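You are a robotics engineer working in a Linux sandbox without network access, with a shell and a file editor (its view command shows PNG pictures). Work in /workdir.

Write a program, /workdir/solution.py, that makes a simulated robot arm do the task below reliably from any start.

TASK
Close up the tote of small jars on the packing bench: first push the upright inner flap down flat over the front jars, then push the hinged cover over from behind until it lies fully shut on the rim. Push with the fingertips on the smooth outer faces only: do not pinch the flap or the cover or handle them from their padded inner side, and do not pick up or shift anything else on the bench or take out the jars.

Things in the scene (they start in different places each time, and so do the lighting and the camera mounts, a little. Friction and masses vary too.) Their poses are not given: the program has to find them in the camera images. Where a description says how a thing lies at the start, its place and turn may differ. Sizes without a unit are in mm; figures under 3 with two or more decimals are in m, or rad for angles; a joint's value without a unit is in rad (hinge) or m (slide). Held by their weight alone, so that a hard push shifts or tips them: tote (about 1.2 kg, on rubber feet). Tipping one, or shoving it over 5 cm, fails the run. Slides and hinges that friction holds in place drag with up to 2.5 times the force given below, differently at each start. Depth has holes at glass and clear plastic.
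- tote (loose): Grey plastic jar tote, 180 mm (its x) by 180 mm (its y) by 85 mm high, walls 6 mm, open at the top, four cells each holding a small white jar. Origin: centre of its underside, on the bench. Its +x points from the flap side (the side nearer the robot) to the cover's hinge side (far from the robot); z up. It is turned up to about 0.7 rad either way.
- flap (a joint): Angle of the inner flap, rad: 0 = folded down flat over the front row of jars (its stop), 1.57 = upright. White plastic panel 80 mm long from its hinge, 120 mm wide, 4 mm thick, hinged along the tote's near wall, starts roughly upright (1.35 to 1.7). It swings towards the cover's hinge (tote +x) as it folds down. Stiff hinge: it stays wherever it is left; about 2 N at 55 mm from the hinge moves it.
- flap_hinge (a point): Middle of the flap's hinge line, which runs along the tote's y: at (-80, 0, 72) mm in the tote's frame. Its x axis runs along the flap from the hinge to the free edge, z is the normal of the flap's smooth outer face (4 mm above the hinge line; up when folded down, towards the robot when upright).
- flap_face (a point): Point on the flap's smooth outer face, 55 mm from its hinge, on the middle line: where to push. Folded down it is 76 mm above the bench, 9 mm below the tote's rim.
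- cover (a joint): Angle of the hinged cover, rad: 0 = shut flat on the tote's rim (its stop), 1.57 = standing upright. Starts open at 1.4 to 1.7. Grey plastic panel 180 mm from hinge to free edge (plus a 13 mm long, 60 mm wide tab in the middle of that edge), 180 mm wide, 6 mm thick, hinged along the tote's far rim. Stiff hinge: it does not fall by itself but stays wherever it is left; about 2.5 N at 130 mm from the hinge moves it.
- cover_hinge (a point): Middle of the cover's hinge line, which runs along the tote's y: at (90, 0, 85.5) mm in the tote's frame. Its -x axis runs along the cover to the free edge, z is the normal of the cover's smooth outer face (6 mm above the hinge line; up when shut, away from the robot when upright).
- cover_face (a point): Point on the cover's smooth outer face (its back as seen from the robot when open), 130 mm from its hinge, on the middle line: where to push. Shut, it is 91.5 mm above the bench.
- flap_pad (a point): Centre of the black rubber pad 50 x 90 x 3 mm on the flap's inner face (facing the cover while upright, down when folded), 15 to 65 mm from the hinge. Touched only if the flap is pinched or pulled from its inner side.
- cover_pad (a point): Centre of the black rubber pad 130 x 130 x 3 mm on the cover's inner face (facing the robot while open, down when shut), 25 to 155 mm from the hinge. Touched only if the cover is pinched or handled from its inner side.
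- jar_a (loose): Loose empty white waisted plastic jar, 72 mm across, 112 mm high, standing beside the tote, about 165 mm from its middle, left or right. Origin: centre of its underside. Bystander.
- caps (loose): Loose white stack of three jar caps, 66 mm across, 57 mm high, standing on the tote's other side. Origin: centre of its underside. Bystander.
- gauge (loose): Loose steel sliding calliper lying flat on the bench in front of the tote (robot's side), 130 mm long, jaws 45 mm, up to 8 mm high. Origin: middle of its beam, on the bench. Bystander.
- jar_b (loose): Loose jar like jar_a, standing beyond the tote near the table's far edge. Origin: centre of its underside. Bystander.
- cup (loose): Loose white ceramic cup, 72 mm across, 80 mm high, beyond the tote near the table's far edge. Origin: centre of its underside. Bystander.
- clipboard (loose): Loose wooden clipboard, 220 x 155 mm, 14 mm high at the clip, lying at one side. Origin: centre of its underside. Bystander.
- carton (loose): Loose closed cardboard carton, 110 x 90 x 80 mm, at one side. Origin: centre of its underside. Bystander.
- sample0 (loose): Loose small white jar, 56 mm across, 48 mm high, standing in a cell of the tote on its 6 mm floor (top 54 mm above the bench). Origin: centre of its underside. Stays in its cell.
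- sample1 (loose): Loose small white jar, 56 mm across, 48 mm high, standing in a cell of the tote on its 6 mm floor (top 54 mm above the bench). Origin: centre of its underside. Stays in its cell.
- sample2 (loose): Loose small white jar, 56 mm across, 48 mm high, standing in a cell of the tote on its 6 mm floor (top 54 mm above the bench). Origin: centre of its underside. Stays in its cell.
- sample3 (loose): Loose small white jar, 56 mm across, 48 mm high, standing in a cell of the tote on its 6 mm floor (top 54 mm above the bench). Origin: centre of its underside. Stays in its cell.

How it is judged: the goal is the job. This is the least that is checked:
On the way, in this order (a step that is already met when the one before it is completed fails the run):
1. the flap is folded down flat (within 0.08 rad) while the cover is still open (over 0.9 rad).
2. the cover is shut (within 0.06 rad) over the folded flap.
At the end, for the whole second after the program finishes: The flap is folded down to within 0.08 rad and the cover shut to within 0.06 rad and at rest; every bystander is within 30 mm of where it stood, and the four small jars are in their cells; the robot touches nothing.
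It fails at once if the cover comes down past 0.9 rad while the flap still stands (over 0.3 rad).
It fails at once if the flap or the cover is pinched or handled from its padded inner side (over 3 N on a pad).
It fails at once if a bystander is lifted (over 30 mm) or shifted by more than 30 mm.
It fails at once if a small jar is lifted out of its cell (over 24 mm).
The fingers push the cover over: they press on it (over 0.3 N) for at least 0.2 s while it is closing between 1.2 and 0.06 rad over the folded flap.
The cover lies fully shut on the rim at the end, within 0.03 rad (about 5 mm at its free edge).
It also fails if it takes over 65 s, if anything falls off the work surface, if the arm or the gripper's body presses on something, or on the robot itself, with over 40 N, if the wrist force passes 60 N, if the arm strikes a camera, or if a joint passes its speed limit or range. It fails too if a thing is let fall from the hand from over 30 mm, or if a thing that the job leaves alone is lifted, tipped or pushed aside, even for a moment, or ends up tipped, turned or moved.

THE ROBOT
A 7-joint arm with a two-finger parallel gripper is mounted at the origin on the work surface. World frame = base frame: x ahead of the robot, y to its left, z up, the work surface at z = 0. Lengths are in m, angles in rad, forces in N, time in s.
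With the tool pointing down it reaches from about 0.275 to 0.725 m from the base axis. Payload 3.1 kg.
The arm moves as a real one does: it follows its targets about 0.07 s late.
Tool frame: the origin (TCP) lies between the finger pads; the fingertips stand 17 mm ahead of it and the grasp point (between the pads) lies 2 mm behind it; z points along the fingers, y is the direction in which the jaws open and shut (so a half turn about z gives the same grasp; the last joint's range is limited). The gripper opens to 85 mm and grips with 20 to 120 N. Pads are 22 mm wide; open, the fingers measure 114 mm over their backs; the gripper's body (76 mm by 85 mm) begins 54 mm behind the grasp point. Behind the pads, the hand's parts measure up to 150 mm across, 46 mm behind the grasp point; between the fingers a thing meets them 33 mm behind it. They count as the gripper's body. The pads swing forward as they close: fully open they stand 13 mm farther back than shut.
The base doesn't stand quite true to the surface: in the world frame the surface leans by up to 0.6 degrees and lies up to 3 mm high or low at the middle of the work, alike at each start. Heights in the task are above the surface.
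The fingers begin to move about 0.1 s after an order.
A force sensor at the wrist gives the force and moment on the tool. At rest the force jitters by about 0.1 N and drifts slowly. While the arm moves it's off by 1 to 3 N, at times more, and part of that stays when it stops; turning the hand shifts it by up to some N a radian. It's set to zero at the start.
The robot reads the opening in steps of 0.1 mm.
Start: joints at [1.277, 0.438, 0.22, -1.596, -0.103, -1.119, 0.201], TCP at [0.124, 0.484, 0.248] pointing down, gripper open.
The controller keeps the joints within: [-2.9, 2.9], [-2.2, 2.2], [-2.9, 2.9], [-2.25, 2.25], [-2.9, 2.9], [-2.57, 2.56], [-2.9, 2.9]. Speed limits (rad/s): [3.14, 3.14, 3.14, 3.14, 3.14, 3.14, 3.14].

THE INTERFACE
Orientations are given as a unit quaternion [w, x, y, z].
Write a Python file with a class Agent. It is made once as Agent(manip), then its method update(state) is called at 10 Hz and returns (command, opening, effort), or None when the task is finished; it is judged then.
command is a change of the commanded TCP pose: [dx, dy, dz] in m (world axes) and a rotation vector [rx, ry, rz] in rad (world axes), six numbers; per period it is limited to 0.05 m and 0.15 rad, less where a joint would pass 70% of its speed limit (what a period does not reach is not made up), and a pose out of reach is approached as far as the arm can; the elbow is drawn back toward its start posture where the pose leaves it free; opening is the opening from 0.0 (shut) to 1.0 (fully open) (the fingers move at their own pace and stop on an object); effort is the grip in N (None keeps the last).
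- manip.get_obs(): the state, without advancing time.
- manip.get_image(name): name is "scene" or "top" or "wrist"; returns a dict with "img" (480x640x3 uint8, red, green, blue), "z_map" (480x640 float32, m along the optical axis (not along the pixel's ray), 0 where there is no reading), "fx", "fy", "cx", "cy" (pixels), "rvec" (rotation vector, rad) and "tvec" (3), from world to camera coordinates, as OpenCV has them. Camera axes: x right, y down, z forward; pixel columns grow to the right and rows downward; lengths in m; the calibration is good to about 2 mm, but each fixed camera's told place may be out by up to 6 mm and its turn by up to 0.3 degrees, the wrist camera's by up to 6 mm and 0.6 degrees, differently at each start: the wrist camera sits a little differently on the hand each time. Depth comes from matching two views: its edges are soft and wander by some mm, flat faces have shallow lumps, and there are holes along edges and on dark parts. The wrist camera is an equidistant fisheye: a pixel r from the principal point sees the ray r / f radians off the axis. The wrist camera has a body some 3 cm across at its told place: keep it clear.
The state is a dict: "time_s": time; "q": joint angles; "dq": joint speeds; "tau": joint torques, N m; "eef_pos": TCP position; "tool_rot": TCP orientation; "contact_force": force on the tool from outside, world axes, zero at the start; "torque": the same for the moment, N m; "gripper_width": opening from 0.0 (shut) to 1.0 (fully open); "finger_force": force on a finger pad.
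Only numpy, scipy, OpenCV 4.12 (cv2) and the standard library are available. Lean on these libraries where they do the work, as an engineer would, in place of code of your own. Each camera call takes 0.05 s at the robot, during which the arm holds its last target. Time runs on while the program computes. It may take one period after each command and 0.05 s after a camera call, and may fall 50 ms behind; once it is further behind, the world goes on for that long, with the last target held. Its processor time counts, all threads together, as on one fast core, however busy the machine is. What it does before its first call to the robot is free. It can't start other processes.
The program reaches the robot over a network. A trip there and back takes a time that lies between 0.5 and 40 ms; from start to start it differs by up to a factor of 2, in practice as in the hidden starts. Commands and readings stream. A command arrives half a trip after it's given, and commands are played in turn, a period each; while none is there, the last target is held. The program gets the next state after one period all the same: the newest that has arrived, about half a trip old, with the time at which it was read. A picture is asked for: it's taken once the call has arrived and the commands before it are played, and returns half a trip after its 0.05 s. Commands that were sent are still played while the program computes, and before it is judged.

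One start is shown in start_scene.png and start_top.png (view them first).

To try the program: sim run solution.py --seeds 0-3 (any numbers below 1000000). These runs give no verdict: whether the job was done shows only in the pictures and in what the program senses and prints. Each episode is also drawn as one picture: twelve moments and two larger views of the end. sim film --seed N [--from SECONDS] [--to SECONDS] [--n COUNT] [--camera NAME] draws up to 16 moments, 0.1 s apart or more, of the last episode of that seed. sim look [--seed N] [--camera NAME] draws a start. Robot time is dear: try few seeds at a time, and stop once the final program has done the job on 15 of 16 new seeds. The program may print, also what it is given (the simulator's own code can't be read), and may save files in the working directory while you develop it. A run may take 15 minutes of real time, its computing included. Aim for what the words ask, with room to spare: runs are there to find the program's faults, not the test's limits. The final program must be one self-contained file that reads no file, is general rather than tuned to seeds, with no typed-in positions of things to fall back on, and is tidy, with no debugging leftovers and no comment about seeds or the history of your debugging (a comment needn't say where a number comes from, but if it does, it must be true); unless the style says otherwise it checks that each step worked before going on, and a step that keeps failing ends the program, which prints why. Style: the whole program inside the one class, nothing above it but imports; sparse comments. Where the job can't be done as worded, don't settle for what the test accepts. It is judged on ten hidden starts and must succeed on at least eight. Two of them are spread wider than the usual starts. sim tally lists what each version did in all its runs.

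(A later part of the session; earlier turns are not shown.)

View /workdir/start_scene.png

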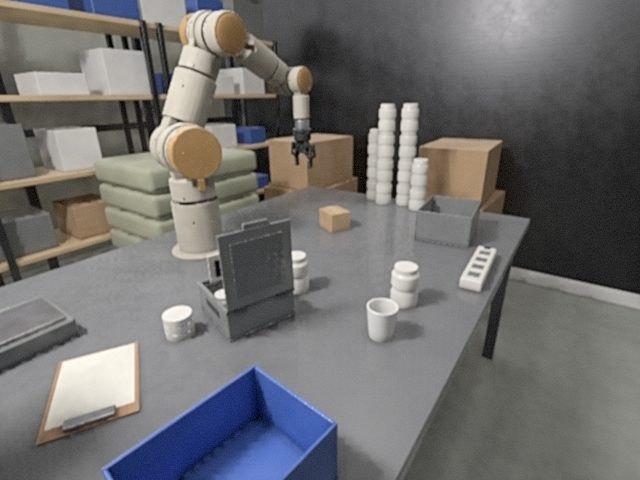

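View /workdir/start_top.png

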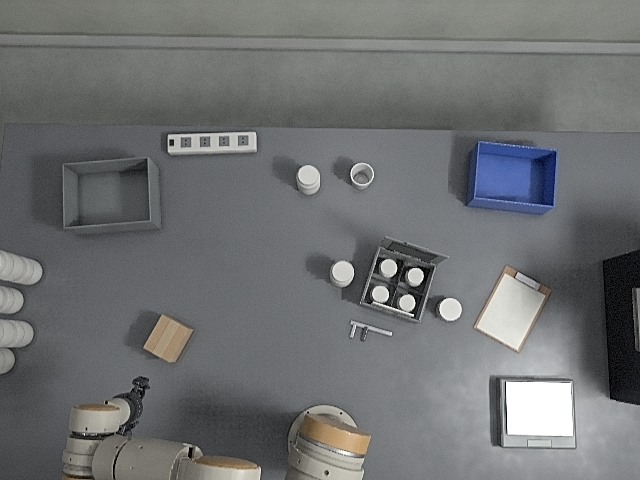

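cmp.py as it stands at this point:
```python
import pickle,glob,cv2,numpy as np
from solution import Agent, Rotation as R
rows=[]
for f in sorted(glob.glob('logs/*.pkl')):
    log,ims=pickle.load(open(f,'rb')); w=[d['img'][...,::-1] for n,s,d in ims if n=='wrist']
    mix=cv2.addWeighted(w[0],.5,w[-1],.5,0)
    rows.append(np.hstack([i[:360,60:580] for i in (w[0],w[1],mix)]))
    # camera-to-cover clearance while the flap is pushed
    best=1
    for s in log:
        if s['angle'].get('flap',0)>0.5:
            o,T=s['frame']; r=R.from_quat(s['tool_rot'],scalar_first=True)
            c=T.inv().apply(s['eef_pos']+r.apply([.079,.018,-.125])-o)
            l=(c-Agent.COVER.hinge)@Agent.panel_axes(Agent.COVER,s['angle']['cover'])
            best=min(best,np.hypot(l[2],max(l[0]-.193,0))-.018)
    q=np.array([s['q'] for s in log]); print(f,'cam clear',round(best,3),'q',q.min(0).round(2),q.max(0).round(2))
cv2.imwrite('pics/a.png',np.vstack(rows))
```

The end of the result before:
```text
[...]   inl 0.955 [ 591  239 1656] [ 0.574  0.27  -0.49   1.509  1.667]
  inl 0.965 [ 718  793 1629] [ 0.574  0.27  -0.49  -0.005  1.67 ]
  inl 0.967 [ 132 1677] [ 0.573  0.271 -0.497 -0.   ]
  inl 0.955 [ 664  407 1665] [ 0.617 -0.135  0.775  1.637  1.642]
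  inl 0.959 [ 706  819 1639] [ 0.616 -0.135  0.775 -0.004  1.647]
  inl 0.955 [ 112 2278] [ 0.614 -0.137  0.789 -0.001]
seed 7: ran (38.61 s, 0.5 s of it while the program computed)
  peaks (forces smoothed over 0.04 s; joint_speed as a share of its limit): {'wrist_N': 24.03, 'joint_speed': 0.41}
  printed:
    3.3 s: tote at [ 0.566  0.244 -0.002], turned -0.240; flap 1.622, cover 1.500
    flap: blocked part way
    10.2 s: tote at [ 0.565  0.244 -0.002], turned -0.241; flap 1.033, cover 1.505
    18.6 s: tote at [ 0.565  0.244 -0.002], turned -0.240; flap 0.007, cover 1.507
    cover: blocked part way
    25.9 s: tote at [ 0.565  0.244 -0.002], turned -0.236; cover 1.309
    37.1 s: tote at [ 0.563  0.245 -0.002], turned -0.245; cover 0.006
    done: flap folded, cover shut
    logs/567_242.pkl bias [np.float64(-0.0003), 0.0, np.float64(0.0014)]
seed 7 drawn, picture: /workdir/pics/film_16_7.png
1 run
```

```bash
cd /workdir; cat solution.py; awk 'length>120' solution.py
```

```bash
cd /workdir; sim run solution.py --seeds 1000-1007
```

```text
from types import SimpleNamespace

import cv2
import numpy as np
from scipy.optimize import least_squares
from scipy.spatial.transform import Rotation, Slerp


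class Agent:
    """Folds the tote's flap, then shuts its cover, pushing with the closed fingertips.

    A pose is (fingertip position, tool rotation) in the world; panel geometry is in the tote's frame.
    """

    # swing: sign of tote x along the lowered panel; down: largest angle that counts as closed;
    # radii: where the fingertips' leading edge runs at first touch, just after it, low down and at the stop.
    FLAP = SimpleNamespace(name="flap", hinge=np.array([-0.080, 0, 0.072]), swing=1, length=0.080, tab=0.0,
                           width=0.120, thickness=0.004, down=0.05, radii=(0.066, 0.057, 0.055, 0.063))
    COVER = SimpleNamespace(name="cover", hinge=np.array([0.090, 0, 0.0855]), swing=-1, length=0.180, tab=0.013,
                            width=0.180, thickness=0.006, down=0.02, radii=(0.176, 0.155, 0.122, 0.122))

    TIP = np.array([0, 0, 0.017])
    SHOULDER = np.array([0, 0, 0.366])
    WRIST_TO_TIP = 0.360
    REACH = (0.360, 0.700)  # shoulder to wrist, short of a folded or straight elbow
    # Closed hand: height above the tips, half size along tool x, half size along tool y.
    HAND = np.array([[0, 0.011, 0.008], [0.037, 0.011, 0.014], [0.042, 0.014, 0.020],
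                     [0.065, 0.020, 0.045], [0.073, 0.038, 0.063]])

    GRIP = 25.0
    BACK_TILT = 0.3  # keeps the wrist camera away from the open cover
    SAFE_HEIGHT = 0.315
    STANDOFF = 0.020
    CREEP_GAP = 0.010
    STOP_FORCE = 12.0
    BUMP_FORCE = 18.0
    TRIES = 3
    LAST_START = 48.0

    class Failure(Exception):
        pass

    def __init__(self, manip):
        self.manip = manip
        self.state = None
        self.target = None
        self.force_zero = np.zeros(3)
        self.frame = None
        self.angle = {}
        self.height_bias = 0.0
        self.steps = self.run()

    def update(self, state):
        self.state = state
        try:
            command = next(self.steps, None)
        except self.Failure as why:
            print(f"stopped: {why}")
            return None
        return None if command is None else (command, 0.0, self.GRIP)

    # ---- task ----

    def run(self):
        self.find_tote()
        yield from self.settle()
        yield from self.swing_to(self.view_pose())
        yield from self.inspect([self.FLAP, self.COVER])
        yield from self.close(self.FLAP, [self.FLAP, self.COVER])
        yield from self.close(self.COVER, [self.COVER])
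        print("done: flap folded, cover shut")

    def close(self, panel, visible):
        for _ in range(self.TRIES):
            if self.state["time_s"] > self.LAST_START:
                raise self.Failure(f"no time left to push the {panel.name}")
            yield from self.push(panel)
            yield from self.inspect(visible)
            if self.angle[panel.name] < panel.down:
                return
        raise self.Failure(f"the {panel.name} is still at {self.angle[panel.name]:.2f} rad after {self.TRIES} pushes")

    def push(self, panel):
        start = self.angle[panel.name]
        end = min(start, self.CREEP_GAP / panel.radii[-1])
        standoff = self.touch_pose(panel, start, self.STANDOFF)
        hover = self.pose_above(panel, start, standoff[0])
        arc = [self.touch_pose(panel, a) for a in np.linspace(start, end, 30)]

        yield from self.move([hover], 0.25)
        yield from self.arrive(hover)
        if (yield from self.follow([standoff], 0.08, self.STOP_FORCE)):
            print(f"{panel.name}: touched something on the way in")
            yield from self.follow([hover], 0.08)
        else:
            yield from self.arrive(standoff)
            if (yield from self.follow(arc, 0.06, self.BUMP_FORCE)):
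                print(f"{panel.name}: blocked part way")
            else:
                yield from self.press_home(panel)
            yield from self.withdraw(panel)
        yield from self.move([self.view_pose()], 0.25)

    def withdraw(self, panel):
        tip, rotation = self.target
        x, _, z = self.to_tote(tip) - panel.hinge
        angle = np.arctan2(z, panel.swing * x)
        tip = tip + self.frame[1].apply(self.STANDOFF * self.panel_axes(panel, angle)[:, 2])
        yield from self.follow([(tip, rotation)], 0.08)
        yield from self.move([self.pose_above(panel, angle, tip)], 0.25)

    def press_home(self, panel):
        step = 0.0007
        up = self.frame[1].apply([0, 0, 1.0])
        expected = self.touch_pose(panel, 0.0)[0]
        for _ in range(int(2.5 * self.CREEP_GAP / step)):
            if self.force() @ up > self.STOP_FORCE:
                # The stop's known height shows how far the wrist camera is out.
                miss = (self.measured_pose()[0] - expected) @ up
                self.height_bias = np.clip(self.height_bias + miss, -0.01, 0.005)
                return
            yield self.command((self.target[0] - step * up, self.target[1]))
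        print(f"{panel.name}: did not feel its stop")

    # ---- planning ----

    def to_tote(self, points):
        return self.frame[1].inv().apply(points - self.frame[0])

    def view_pose(self, shift=0.0):
        return self.reachable_pose(np.array([shift - 0.08, 0, self.SAFE_HEIGHT]), self.BACK_TILT)

    @staticmethod
    def panel_axes(panel, angle):
        """Columns: hinge to free edge, along the hinge, outer normal."""
        c, s = np.cos(angle), np.sin(angle)
        return np.array([[panel.swing * c, 0, -panel.swing * s], [0, 1, 0], [s, 0, c]])

    def wanted_tilt(self, panel, angle):
        return self.BACK_TILT if panel is self.FLAP else min(0.0, 1.35 - angle)

    def pose_above(self, panel, angle, tip):
        """Pose straight over a point, high enough to clear the upright panel."""
        x, y, _ = self.to_tote(tip)
        height = panel.hinge[2] + panel.length + panel.tab + 0.035
        return self.reachable_pose(np.array([x, y, height]), self.wanted_tilt(panel, angle))

    def reachable_pose(self, tip, tilt):
        """Pose at a tote point, fingers tilted towards tote +x as nearly as reach allows; leans sideways to help."""
        origin, turn = self.frame
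        arm = tip - self.to_tote(self.SHOULDER)

        def cost(p):
            axis = np.array([np.sin(p[0]), np.sin(p[1]) * np.cos(p[0]), -np.cos(p[1]) * np.cos(p[0])])
            reach = np.linalg.norm(arm - self.WRIST_TO_TIP * axis)
            return [p[0] - tilt, 0.4 * p[1], 60 * (reach - np.clip(reach, *self.REACH))]

        pitch, lean = least_squares(cost, [tilt, 0.0], bounds=([-0.6, -0.45], [0.9, 0.45]), xtol=1e-4).x
        return origin + turn.apply(tip), turn * Rotation.from_euler("XYX", [lean, -pitch, np.pi])

    def touch_pose(self, panel, angle, gap=0.0):
        """Pose with the fingertips `gap` off the panel's outer face.

        The fingertips come in aslant and keep sliding towards the hinge: their friction then presses the tote
        onto the bench, where a square push on a stiff hinge would slide or tip it.
        """
        first = max(self.angle[panel.name], 1.3)
        radius = np.interp(-angle, [-first, 0.3 - first, -0.45, -0.15], panel.radii) + 0.5 * gap
        axes = self.panel_axes(panel, angle)
        heights = np.arange(0, self.HAND[-1, 0], 0.001)
        half = np.c_[np.interp(heights, *self.HAND.T[[0, 1]]), np.interp(heights, *self.HAND.T[[0, 2]]), -heights]
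        outline = np.vstack([half * [sx, sy, 1] for sx in (-1, 1) for sy in (-1, 1)])
        hinge = panel.hinge + [0, 0, self.height_bias]
        tip = hinge + axes @ [radius, 0, panel.thickness + gap]
        for _ in range(2):
            rotation = self.reachable_pose(tip, self.wanted_tilt(panel, angle))[1]
            to_panel = axes.T @ (self.frame[1].inv() * rotation).as_matrix()
            along = radius - panel.swing * self.HAND[0, 1] * to_panel[0, 0]
            hand = outline @ to_panel.T
            clearance = -hand[hand[:, 0] + along < panel.length + panel.tab + gap, 2].min()
            tip = hinge + axes @ [along, 0, panel.thickness + clearance + gap]
        return self.frame[0] + self.frame[1].apply(tip), rotation

    # ---- motion ----

    def force(self):
        return self.state["contact_force"] - self.force_zero

    def measured_pose(self):
        rotation = Rotation.from_quat(self.state["tool_rot"], scalar_first=True)
        return self.state["eef_pos"] + rotation.apply(self.TIP), rotation

    def command(self, pose):
        (p0, r0), (p1, r1) = self.target, pose
        self.target = pose
        return np.r_[p1 - r1.apply(self.TIP) - p0 + r0.apply(self.TIP), (r1 * r0.inv()).as_rotvec()]

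    def settle(self):
        """Comes to rest in free space, then takes the measured pose and force as the references."""
        for _ in range(5):
            yield np.zeros(6)
        self.target = self.measured_pose()
        self.force_zero = np.array(self.state["contact_force"])

    def follow(self, poses, speed, limit=np.inf):
        """Runs through the poses with eased ends; returns True if the force limit cut it short."""
        poses = [self.target] + poses
        tips = np.array([p for p, _ in poses])
        rotations = Rotation.concatenate([r for _, r in poses])
        turns = (rotations[1:] * rotations[:-1].inv()).magnitude()
        durations = np.maximum(np.linalg.norm(np.diff(tips, axis=0), axis=1) / speed, turns / (0.3 + 2 * speed))
        knots = np.r_[0, np.cumsum(durations + 1e-6)]
        slerp = Slerp(knots, rotations)
        count = int(knots[-1] / 0.1) + 4
        pace = np.minimum(np.minimum(np.arange(count) + 1, count - np.arange(count)), 4)
        for t in np.cumsum(pace) / pace.sum() * knots[-1]:
            if np.linalg.norm(self.force()) > limit:
                return True
            yield self.command((np.array([np.interp(t, knots, c) for c in tips.T]), slerp(t)))
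        return False

    def move(self, poses, speed):
        """A move through free space; backs off and gives up on a bump."""
        start = self.target[0]
        if (yield from self.follow(poses, speed, self.BUMP_FORCE)):
            tip, rotation = self.target
            back = (start - tip) * 0.06 / max(np.linalg.norm(start - tip), 0.06)
            yield from self.follow([(tip + back, rotation)], 0.15)
            raise self.Failure("unexpected contact in a free move")

    def arrive(self, pose):
        for _ in range(self.TRIES):
            yield from self.settle()
            miss = np.linalg.norm(pose[0] - self.target[0])
            if miss < 0.004 and (pose[1] * self.target[1].inv()).magnitude() < 0.04:
                return
            yield from self.move([pose], 0.1)
        raise self.Failure(f"the arm cannot reach {np.round(pose[0], 3)}")

    def swing_to(self, pose):
        """Rises, then goes round the base rather than past it."""
        tip, rotation = self.target
        share = np.linspace(0, 1, 13)[1:]
        radius = np.interp(share, [0, 1], [np.hypot(*tip[:2]), np.hypot(*pose[0][:2])])
        bearing = np.interp(share, [0, 1], [np.arctan2(tip[1], tip[0]), np.arctan2(pose[0][1], pose[0][0])])
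        height = np.interp(share, [0, 0.25], [tip[2], pose[0][2]])
        slerp = Slerp([0, 1], Rotation.concatenate([rotation, pose[1]]))
        tips = np.c_[radius * np.cos(bearing), radius * np.sin(bearing), height]
        yield from self.move([(p, slerp(s)) for p, s in zip(tips, share)], 0.3)

    # ---- perception ----

    def cloud(self, camera):
        """World points of a depth picture, and the place of the camera."""
        shot = self.manip.get_image(camera)
        v, u = np.nonzero(shot["z_map"] > 0)
        rays = np.c_[(u - shot["cx"]) / shot["fx"], (v - shot["cy"]) / shot["fy"]]
        if camera == "wrist":
            off_axis = np.maximum(np.linalg.norm(rays, axis=1, keepdims=True), 1e-9)
            rays *= np.tan(off_axis) / off_axis
        points = np.c_[rays, np.ones(len(u))] * shot["z_map"][v, u, None]
        turn, shift = Rotation.from_rotvec(np.ravel(shot["rvec"])).as_matrix(), np.ravel(shot["tvec"])
        return (points - shift) @ turn, -shift @ turn

    def bench_plane(self, points):
        """(a, b, c) of the surface z = a x + b y + c."""
        points = points[np.abs(points[:, 2]) < 0.03][::11]
        if len(points) < 200:
            raise self.Failure("the bench is not visible")
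        basis = np.c_[points[:, :2], np.ones(len(points))]
        plane = np.array([0, 0, np.median(points[:, 2])])
        for band in (0.015, 0.008, 0.005, 0.004):
            near = np.abs(basis @ plane - points[:, 2]) < band
            plane = np.linalg.lstsq(basis[near], points[near, 2], rcond=None)[0]
        return plane

    @staticmethod
    def frame_on(plane, x, y, yaw):
        lean = Rotation.from_rotvec([plane[1], -plane[0], 0])
        return np.array([x, y, plane @ [x, y, 1]]), lean * Rotation.from_euler("z", yaw)

    def find_tote(self):
        """Rough pose from the fixed cameras: the rim and jars give the square, the raised panels its heading."""
        cell, corner, shape = 0.005, np.array([0.1, -0.7]), (180, 280)
        for _ in range(self.TRIES):
            top, scene = self.cloud("top")[0], self.cloud("scene")[0]
            index = np.floor((top[:, :2] - corner) / cell).astype(int)
            inside = np.all((index >= 0) & (index < shape), axis=1)
            top, index = top[inside], index[inside]
            plane = self.bench_plane(top)
            heights = np.full(shape, -1.0)
            np.maximum.at(heights, tuple(index.T), top[:, 2] - top[:, :2] @ plane[:2] - plane[2])
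            raised = np.where(heights > -1, np.clip(heights / 0.05, 0, 1), 0.5).astype(np.float32)

            a, b = np.mgrid[-32:33, -32:33] * cell
            found = []
            for yaw in np.radians(np.arange(0, 90, 3)):
                x, y = np.abs(a * np.cos(yaw) + b * np.sin(yaw)), np.abs(b * np.cos(yaw) - a * np.sin(yaw))
                ring = np.maximum(x, y)
                rim, outside = (ring > 0.08) & (ring < 0.09), (ring > 0.10) & (ring < 0.115)
                jars = np.hypot(x - 0.042, y - 0.042) < 0.022
                template = (rim / rim.sum() + jars / jars.sum()) / 2 - outside / outside.sum()
                score = cv2.matchTemplate(raised, template.astype(np.float32), cv2.TM_CCORR)
                peak = np.array(np.unravel_index(score.argmax(), score.shape))
                found.append((score.max(), *(corner + (peak + 32.5) * cell), yaw))

            points = np.vstack([top, scene])
            points = points[(points[:, 2] > 0.1) & (points[:, 2] < 0.3)]
            score, x, y, yaw = max(found)
            frames = [self.frame_on(plane, x, y, yaw + k * np.pi / 2) for k in range(4)]
            votes = []
            for origin, turn in frames:
                px, py, pz = turn.inv().apply(points - origin).T
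                cover = (np.abs(px - 0.092) < 0.045) & (pz > 0.17)
                flap = (np.abs(px + 0.078) < 0.025) & (np.abs(pz - 0.14) < 0.02)
                votes.append(np.sum((cover | flap) & (np.abs(py) < 0.045)))
            if score > 0.45 and max(votes) > 20:
                self.frame = frames[np.argmax(votes)]
                return
        raise self.Failure("no open tote found on the bench")

    @staticmethod
    def box_distance(points, eye, low, high):
        """Distance from each point to the faces of a box that look towards the eye."""
        beyond = np.maximum(np.maximum(low - points, points - high), 0) ** 2
        total = beyond.sum(axis=1)
        best = np.full(len(points), 1.0)
        for k in range(3):
            if not low[k] <= eye[k] <= high[k]:
                face = high[k] if eye[k] > high[k] else low[k]
                best = np.minimum(best, total - beyond[:, k] + (points[:, k] - face) ** 2)
        return np.sqrt(np.maximum(best, 0))

    def panel_distance(self, points, eye, panel, angle):
        axes = self.panel_axes(panel, angle)
        return self.box_distance((points - panel.hinge) @ axes, (eye - panel.hinge) @ axes,
                                 np.array([0, -panel.width / 2, 0]),
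                                 np.array([panel.length, panel.width / 2, panel.thickness]))

    def body_distance(self, points, eye, panels):
        """Distance to the parts that are not being measured: the walls, and the flap once it is folded."""
        walls = [((-90, -90, 0), (-84, 90, 85)), ((84, -90, 0), (90, 90, 85)),
                 ((-90, -90, 0), (90, -84, 85)), ((-90, 84, 0), (90, 90, 85))]
        parts = [self.box_distance(points, eye, *(np.array(w) / 1000)) for w in walls]
        if not any(panel is self.FLAP for panel in panels):
            parts.append(self.panel_distance(points, eye, self.FLAP, 0.0))
        return np.min(parts, axis=0)

    def inspect(self, panels):
        """Measures the tote's pose and the panels' angles with the wrist camera."""
        for shift in (0.0, -0.07, 0.04):
            pose = self.view_pose(shift)
            if shift:
                yield from self.move([pose], 0.15)
            yield from self.arrive(pose)
            if self.fit_tote(panels):
                origin, turn = self.frame
                angles = ", ".join(f"{p.name} {self.angle[p.name]:.3f}" for p in panels)
                print(f"{self.state['time_s']:.1f} s: tote at {np.round(origin, 3)}, "
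                      f"turned {turn.as_euler('ZYX')[0]:.3f}; {angles}")
                return
        raise self.Failure("the wrist view does not match the tote")

    def fit_tote(self, panels):
        points, eye = self.cloud("wrist")
        plane = self.bench_plane(points[np.linalg.norm(points[:, :2] - self.frame[0][:2], axis=1) < 0.25])
        guess = np.r_[self.frame[0][:2], self.frame[1].as_euler("ZYX")[0]]

        def in_tote(p, world):
            origin, turn = self.frame_on(plane, *p[:3])
            return (world - origin) @ turn.as_matrix()

        local = in_tote(guess, points)
        points = points[np.all((local > [-0.12, -0.112, 0.062]) & (local < [0.14, 0.112, 0.27]), axis=1)]
        if len(points) < 2000:
            return False
        voxels = np.floor(points / 0.005).astype(np.int64) @ [1 << 40, 1 << 20, 1]
        _, member, count = np.unique(voxels, return_inverse=True, return_counts=True)
        points = np.column_stack([np.bincount(member, c) / count for c in points.T])[count > 2]

        def distances(p):
            view = in_tote(p, points), in_tote(p, eye)
            return np.array([self.body_distance(*view, panels)]
                            + [self.panel_distance(*view, panel, a) for panel, a in zip(panels, p[3:])])

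        view = in_tote(guess, points), in_tote(guess, eye)
        rest = np.minimum(self.body_distance(*view, panels), 0.015)
        sweep = np.arange(0, 1.95, 0.05)
        angles = [min(sweep, key=lambda a: np.minimum(self.panel_distance(*view, panel, a), rest).sum())
                  for panel in panels]
        fit = np.r_[guess, angles]
        for scale in (0.006, 0.002):
            fit = least_squares(lambda p: np.r_[distances(p).min(axis=0), 0.3 * (p[:3] - guess) * [1, 1, 0.1]], fit,
                                loss="cauchy", f_scale=scale, x_scale=[1, 1] + [10] * (len(fit) - 2), max_nfev=15).x
        near = distances(fit) < 0.005
        if near.any(axis=0).mean() < 0.75 or near[1:].sum(axis=1).min() < 30:
            return False
        self.frame = self.frame_on(plane, *fit[:3])
        self.angle.update({panel.name: angle for panel, angle in zip(panels, fit[3:])})
        return True
```

```text
seed 1000: ran (26.61 s, 0.29 s of it while the program computed)
  peaks (forces smoothed over 0.04 s; joint_speed as a share of its limit): {'wrist_N': 26.01, 'joint_speed': 0.41}
  printed:
    3.5 s: tote at [0.493 0.133 0.002], turned -0.482; flap 1.437, cover 1.578
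    12.7 s: tote at [0.494 0.133 0.002], turned -0.483; flap 0.004, cover 1.577
    25.1 s: tote at [0.492 0.133 0.002], turned -0.469; cover 0.006
    done: flap folded, cover shut
seed 1001: ran (27.51 s, 0.25 s of it while the program computed)
  peaks (forces smoothed over 0.04 s; joint_speed as a share of its limit): {'wrist_N': 21.3, 'joint_speed': 0.35}
  printed:
    4.5 s: tote at [ 0.517 -0.149 -0.001], turned 0.885; flap 1.440, cover 1.586
    13.2 s: tote at [ 0.518 -0.148 -0.001], turned 0.884; flap 0.002, cover 1.584
    26.0 s: tote at [ 0.518 -0.149 -0.001], turned 0.899; cover 0.005
    done: flap folded, cover shut
seed 1002: ran (26.33 s, 0.26 s of it while the program computed)
  peaks (forces smoothed over 0.04 s; joint_speed as a share of its limit): {'wrist_N': 22.74, 'joint_speed': 0.45}
  printed:
    3.8 s: tote at [ 0.496 -0.053  0.004], turned 0.179; flap 1.342, cover 1.438
    13.2 s: tote at [ 0.496 -0.053  0.004], turned 0.179; flap 0.002, cover 1.442
    24.9 s: tote at [ 0.495 -0.054  0.004], turned 0.195; cover 0.005
    done: flap folded, cover shut
seed 1003: ran (27.12 s, 0.33 s of it while the program computed)
  peaks (forces smoothed over 0.04 s; joint_speed as a share of its limit): {'wrist_N': 20.41, 'joint_speed': 0.34}
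  printed:
    4.2 s: tote at [ 0.563 -0.128 -0.001], turned 0.296; flap 1.651, cover 1.670
    13.2 s: tote at [ 0.562 -0.128 -0.001], turned 0.296; flap -0.000, cover 1.677
    25.6 s: tote at [ 0.563 -0.128 -0.001], turned 0.306; cover 0.005
    done: flap folded, cover shut
seed 1004: ran (27.27 s, 0.27 s of it while the program computed)
  peaks (forces smoothed over 0.04 s; joint_speed as a share of its limit): {'wrist_N': 24.04, 'joint_speed': 0.44}
  printed:
    4.0 s: tote at [ 0.506 -0.137  0.006], turned -0.326; flap 1.581, cover 1.510
    13.7 s: tote at [ 0.506 -0.137  0.006], turned -0.328; flap 0.002, cover 1.516
    25.8 s: tote at [ 0.504 -0.136  0.006], turned -0.330; cover 0.004
    done: flap folded, cover shut
seed 1005: ran (26.47 s, 0.28 s of it while the program computed)
  peaks (forces smoothed over 0.04 s; joint_speed as a share of its limit): {'wrist_N': 20.97, 'joint_speed': 0.42}
  printed:
    3.2 s: tote at [0.552 0.174 0.004], turned 0.413; flap 1.554, cover 1.527
    12.9 s: tote at [0.552 0.173 0.004], turned 0.412; flap -0.003, cover 1.530
    25.0 s: tote at [0.55  0.173 0.004], turned 0.393; cover 0.002
    done: flap folded, cover shut
seed 1006: ran (27.52 s, 0.33 s of it while the program computed)
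  peaks (forces smoothed over 0.04 s; joint_speed as a share of its limit): {'wrist_N': 21.85, 'joint_speed': 0.37}
  printed:
    4.0 s: tote at [ 0.575 -0.068 -0.002], turned -0.838; flap 1.551, cover 1.585
    13.5 s: tote at [ 0.575 -0.068 -0.002], turned -0.837; flap 0.006, cover 1.587
    26.0 s: tote at [ 0.574 -0.066 -0.002], turned -0.838; cover 0.003
    done: flap folded, cover shut
seed 1007: ran (27.28 s, 0.27 s of it while the program computed)
  peaks (forces smoothed over 0.04 s; joint_speed as a share of its limit): {'wrist_N': 22.57, 'joint_speed': 0.28}
  printed:
    3.8 s: tote at [0.558 0.241 0.   ], turned -0.694; flap 1.528, cover 1.449
    13.1 s: tote at [0.558 0.241 0.   ], turned -0.694; flap -0.001, cover 1.454
    25.8 s: tote at [0.557 0.241 0.   ], turned -0.700; cover 0.002
    done: flap folded, cover shut
seed 1000 drawn, picture: /workdir/pics/film_24_1000.png
seed 1001 drawn, picture: /workdir/pics/film_24_1001.png
seed 1002 drawn, picture: /workdir/pics/film_24_1002.png
seed 1003 drawn, picture: /workdir/pics/film_24_1003.png
seed 1004 drawn, picture: /workdir/pics/film_24_1004.png
seed 1005 drawn, picture: /workdir/pics/film_24_1005.png
seed 1006 drawn, picture: /workdir/pics/film_24_1006.png
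seed 1007 drawn, picture: /workdir/pics/film_24_1007.png
8 run
```

```bash
cd /workdir; sim run solution.py --seeds 1008-1015; python3 -c "
import cv2,glob,numpy as np
ims=[cv2.imread(sorted(glob.glob(f'pics/film_*_{s}.png'))[-1]) for s in range(1000,1016)]
c=[cv2.putText(cv2.resize(i[675:,:600],(480,360)),str(1000+k),(5,45),0,0.8,(0,255,255),2) for k,i in enumerate(ims)]
cv2.imwrite('pics/a.png',np.vstack([np.hstack(c[i*4:i*4+4]) for i in range(4)]))"; sim tally
```

View /workdir/pics/a.png

```text
seed 1008: ran (26.0 s, 0.28 s of it while the program computed)
  peaks (forces smoothed over 0.04 s; joint_speed as a share of its limit): {'wrist_N': 23.71, 'joint_speed': 0.38}
  printed:
    3.1 s: tote at [0.479 0.26  0.002], turned 1.008; flap 1.538, cover 1.450
    12.9 s: tote at [0.479 0.26  0.002], turned 1.007; flap 0.009, cover 1.455
    24.5 s: tote at [0.478 0.257 0.002], turned 1.010; cover 0.005
    done: flap folded, cover shut
seed 1009: ran (26.28 s, 0.29 s of it while the program computed)
  peaks (forces smoothed over 0.04 s; joint_speed as a share of its limit): {'wrist_N': 24.91, 'joint_speed': 0.42}
  printed:
    4.0 s: tote at [ 0.498 -0.123 -0.001], turned -0.410; flap 1.351, cover 1.576
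    12.6 s: tote at [ 0.497 -0.123 -0.001], turned -0.410; flap 0.001, cover 1.580
    24.8 s: tote at [ 0.497 -0.122 -0.001], turned -0.401; cover 0.004
    done: flap folded, cover shut
seed 1010: ran (25.96 s, 0.26 s of it while the program computed)
  peaks (forces smoothed over 0.04 s; joint_speed as a share of its limit): {'wrist_N': 25.26, 'joint_speed': 0.43}
  printed:
    3.8 s: tote at [ 0.562  0.026 -0.004], turned 0.693; flap 1.492, cover 1.632
    12.3 s: tote at [ 0.562  0.026 -0.004], turned 0.693; flap 0.003, cover 1.634
    24.5 s: tote at [ 0.562  0.025 -0.004], turned 0.692; cover 0.005
    done: flap folded, cover shut
seed 1011: ran (26.86 s, 0.3 s of it while the program computed)
  peaks (forces smoothed over 0.04 s; joint_speed as a share of its limit): {'wrist_N': 23.85, 'joint_speed': 0.44}
  printed:
    3.7 s: tote at [ 0.498 -0.027  0.002], turned -0.557; flap 1.578, cover 1.645
    12.8 s: tote at [ 0.498 -0.026  0.001], turned -0.556; flap -0.001, cover 1.653
    25.4 s: tote at [ 0.496 -0.025  0.001], turned -0.543; cover 0.003
    done: flap folded, cover shut
seed 1012: ran (25.54 s, 0.28 s of it while the program computed)
  peaks (forces smoothed over 0.04 s; joint_speed as a share of its limit): {'wrist_N': 28.62, 'joint_speed': 0.37}
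  printed:
    3.6 s: tote at [0.472 0.08  0.001], turned 0.760; flap 1.327, cover 1.446
    12.5 s: tote at [0.472 0.08  0.001], turned 0.758; flap 0.003, cover 1.447
    24.1 s: tote at [0.472 0.08  0.001], turned 0.754; cover 0.004
    done: flap folded, cover shut
seed 1013: ran (27.29 s, 0.29 s of it while the program computed)
  peaks (forces smoothed over 0.04 s; joint_speed as a share of its limit): {'wrist_N': 24.32, 'joint_speed': 0.36}
  printed:
    4.8 s: tote at [ 0.556 -0.286  0.005], turned 0.139; flap 1.657, cover 1.396
    14.5 s: tote at [ 0.555 -0.287  0.005], turned 0.137; flap -0.006, cover 1.405
    25.8 s: tote at [ 0.553 -0.288  0.005], turned 0.142; cover 0.001
    done: flap folded, cover shut
seed 1014: ran (25.92 s, 0.26 s of it while the program computed)
  peaks (forces smoothed over 0.04 s; joint_speed as a share of its limit): {'wrist_N': 23.58, 'joint_speed': 0.43}
  printed:
    3.4 s: tote at [0.476 0.143 0.001], turned 0.803; flap 1.582, cover 1.484
    12.7 s: tote at [0.476 0.143 0.001], turned 0.804; flap 0.001, cover 1.490
    24.4 s: tote at [0.475 0.142 0.001], turned 0.813; cover 0.004
    done: flap folded, cover shut
seed 1015: ran (27.87 s, 0.28 s of it while the program computed)
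  peaks (forces smoothed over 0.04 s; joint_speed as a share of its limit): {'wrist_N': 21.89, 'joint_speed': 0.37}
  printed:
    3.7 s: tote at [0.506 0.151 0.001], turned -0.680; flap 1.600, cover 1.606
    13.1 s: tote at [0.506 0.151 0.001], turned -0.678; flap 0.002, cover 1.611
    26.4 s: tote at [0.504 0.151 0.001], turned -0.682; cover 0.004
    done: flap folded, cover shut
seed 1008 drawn, picture: /workdir/pics/film_32_1008.png
seed 1009 drawn, picture: /workdir/pics/film_32_1009.png
seed 1010 drawn, picture: /workdir/pics/film_32_1010.png
seed 1011 drawn, picture: /workdir/pics/film_32_1011.png
seed 1012 drawn, picture: /workdir/pics/film_32_1012.png
seed 1013 drawn, picture: /workdir/pics/film_32_1013.png
seed 1014 drawn, picture: /workdir/pics/film_32_1014.png
seed 1015 drawn, picture: /workdir/pics/film_32_1015.png
8 run
version 1, cap.py: 4 runs, on seeds 0-3; peak wrist force 0 N, highest fall 0 mm, largest shift of a thing to be left alone 0 mm
version 2, explore.py: 1 runs, on seeds 0; peak wrist force 1 N, highest fall 0 mm, largest shift of a thing to be left alone 0 mm
version 3, explore.py: 1 runs, on seeds 0; peak wrist force 4 N, highest fall 0 mm, largest shift of a thing to be left alone 0 mm
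version 4, dev.py: 2 runs, on seeds 0,3; peak wrist force 24 N, highest fall 0 mm, largest shift of a thing to be left alone 0 mm
version 5, dev.py: 1 runs, on seeds 0; peak wrist force 18 N, highest fall 0 mm, largest shift of a thing to be left alone 0 mm
version 6, dev.py: 5 runs, on seeds 1,6,12,14,17; peak wrist force 27 N, highest fall 0 mm, largest shift of a thing to be left alone 0 mm
version 7, dev.py: 1 runs, on seeds 7; peak wrist force 20 N, highest fall 0 mm, largest shift of a thing to be left alone 0 mm
version 8, dev.py: 1 runs, on seeds 7; peak wrist force 24 N, highest fall 0 mm, largest shift of a thing to be left alone 0 mm
version 9, solution.py as it stands: 16 runs, on seeds 1000-1015; peak wrist force 29 N, highest fall 0 mm, largest shift of a thing to be left alone 0 mm
```

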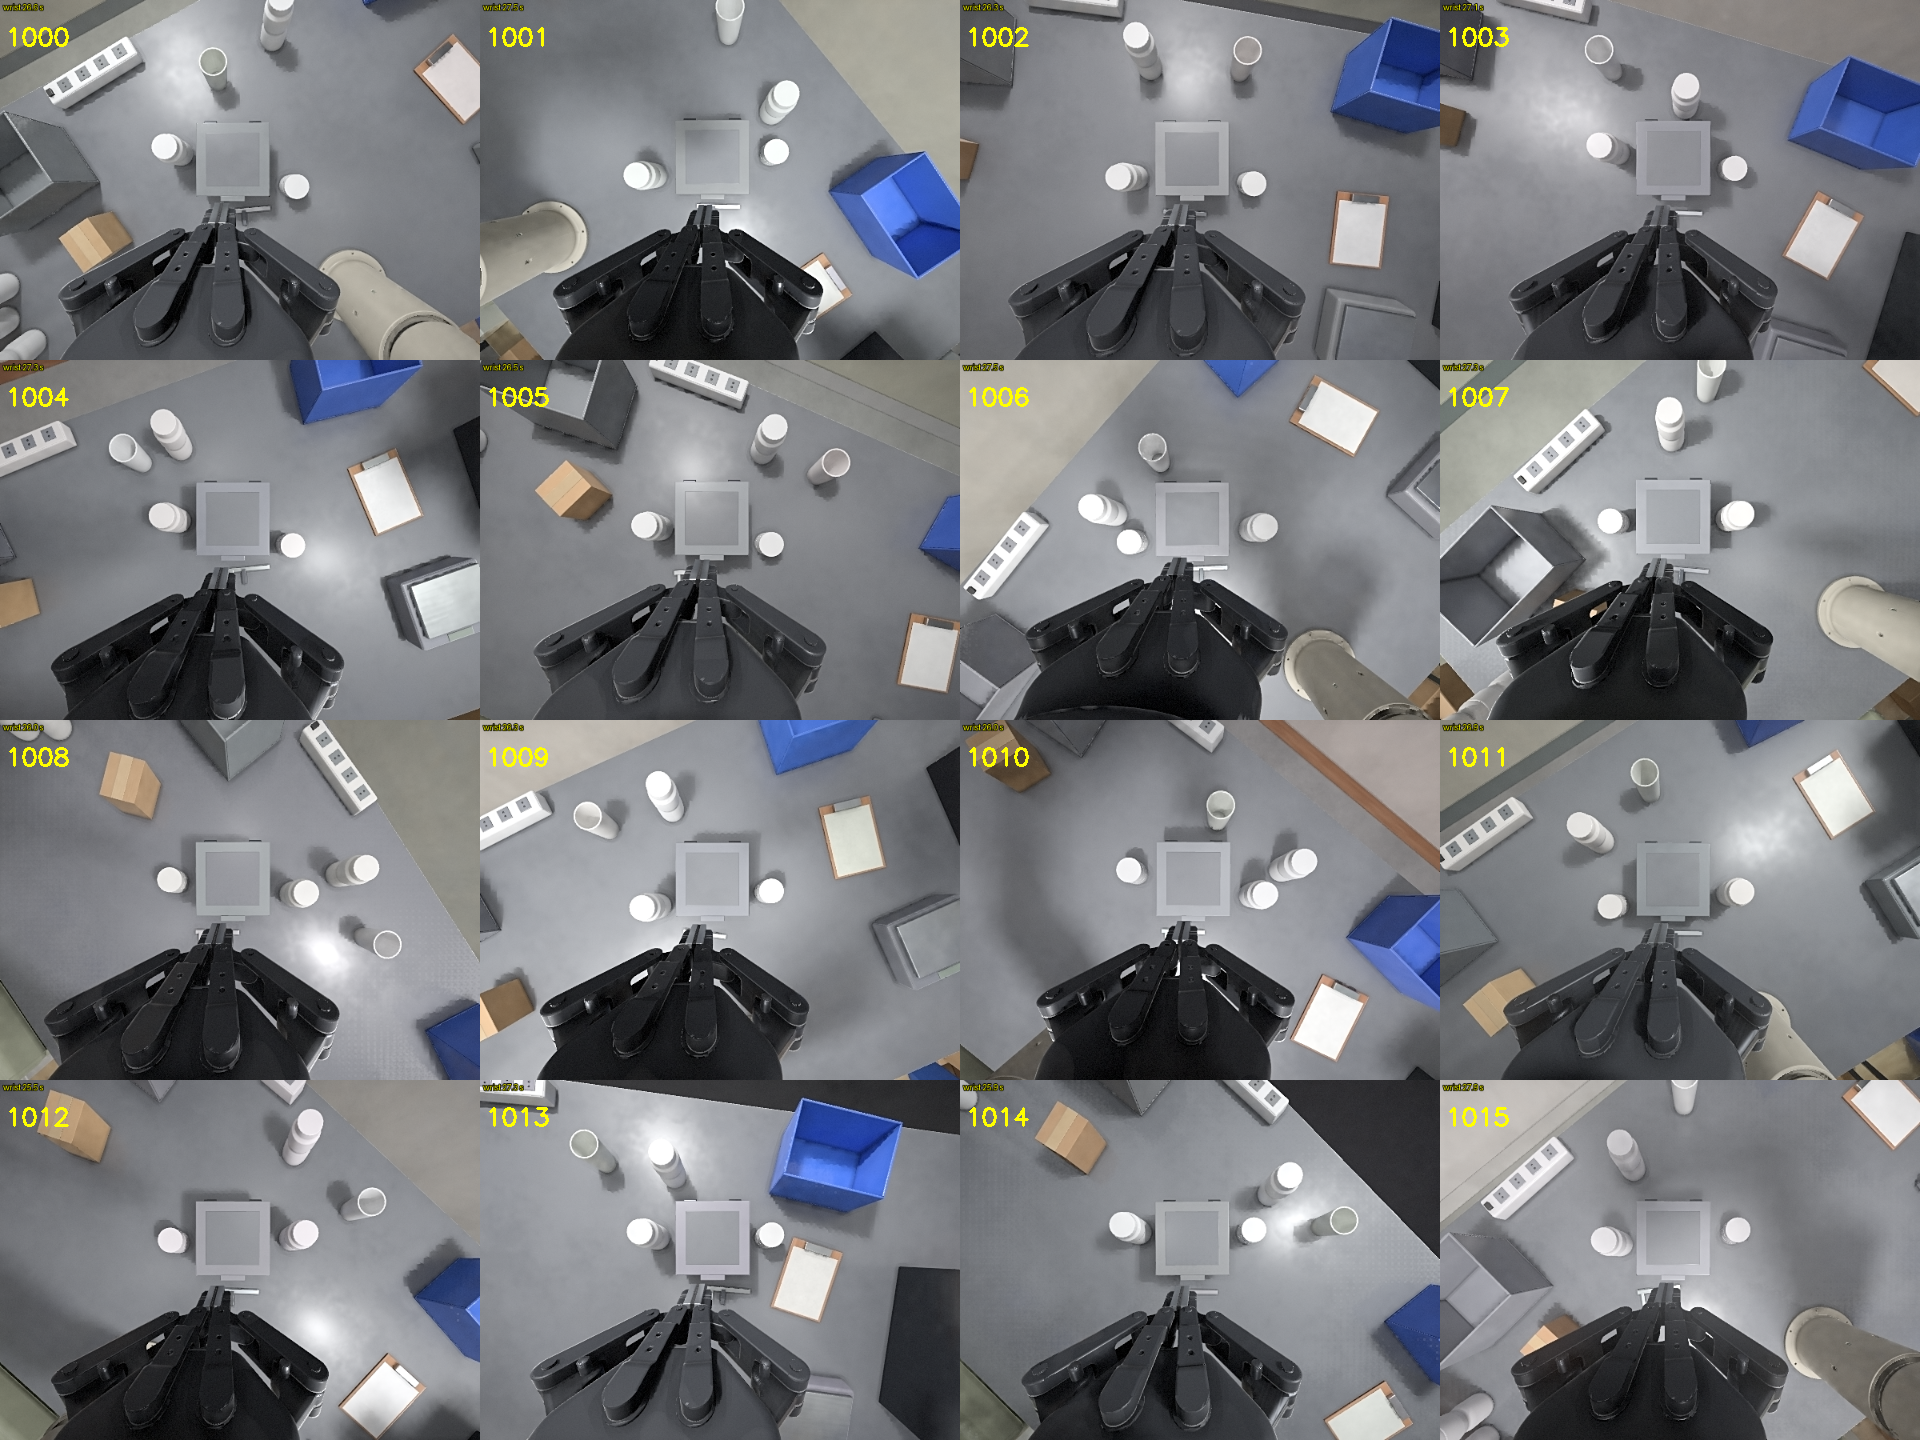

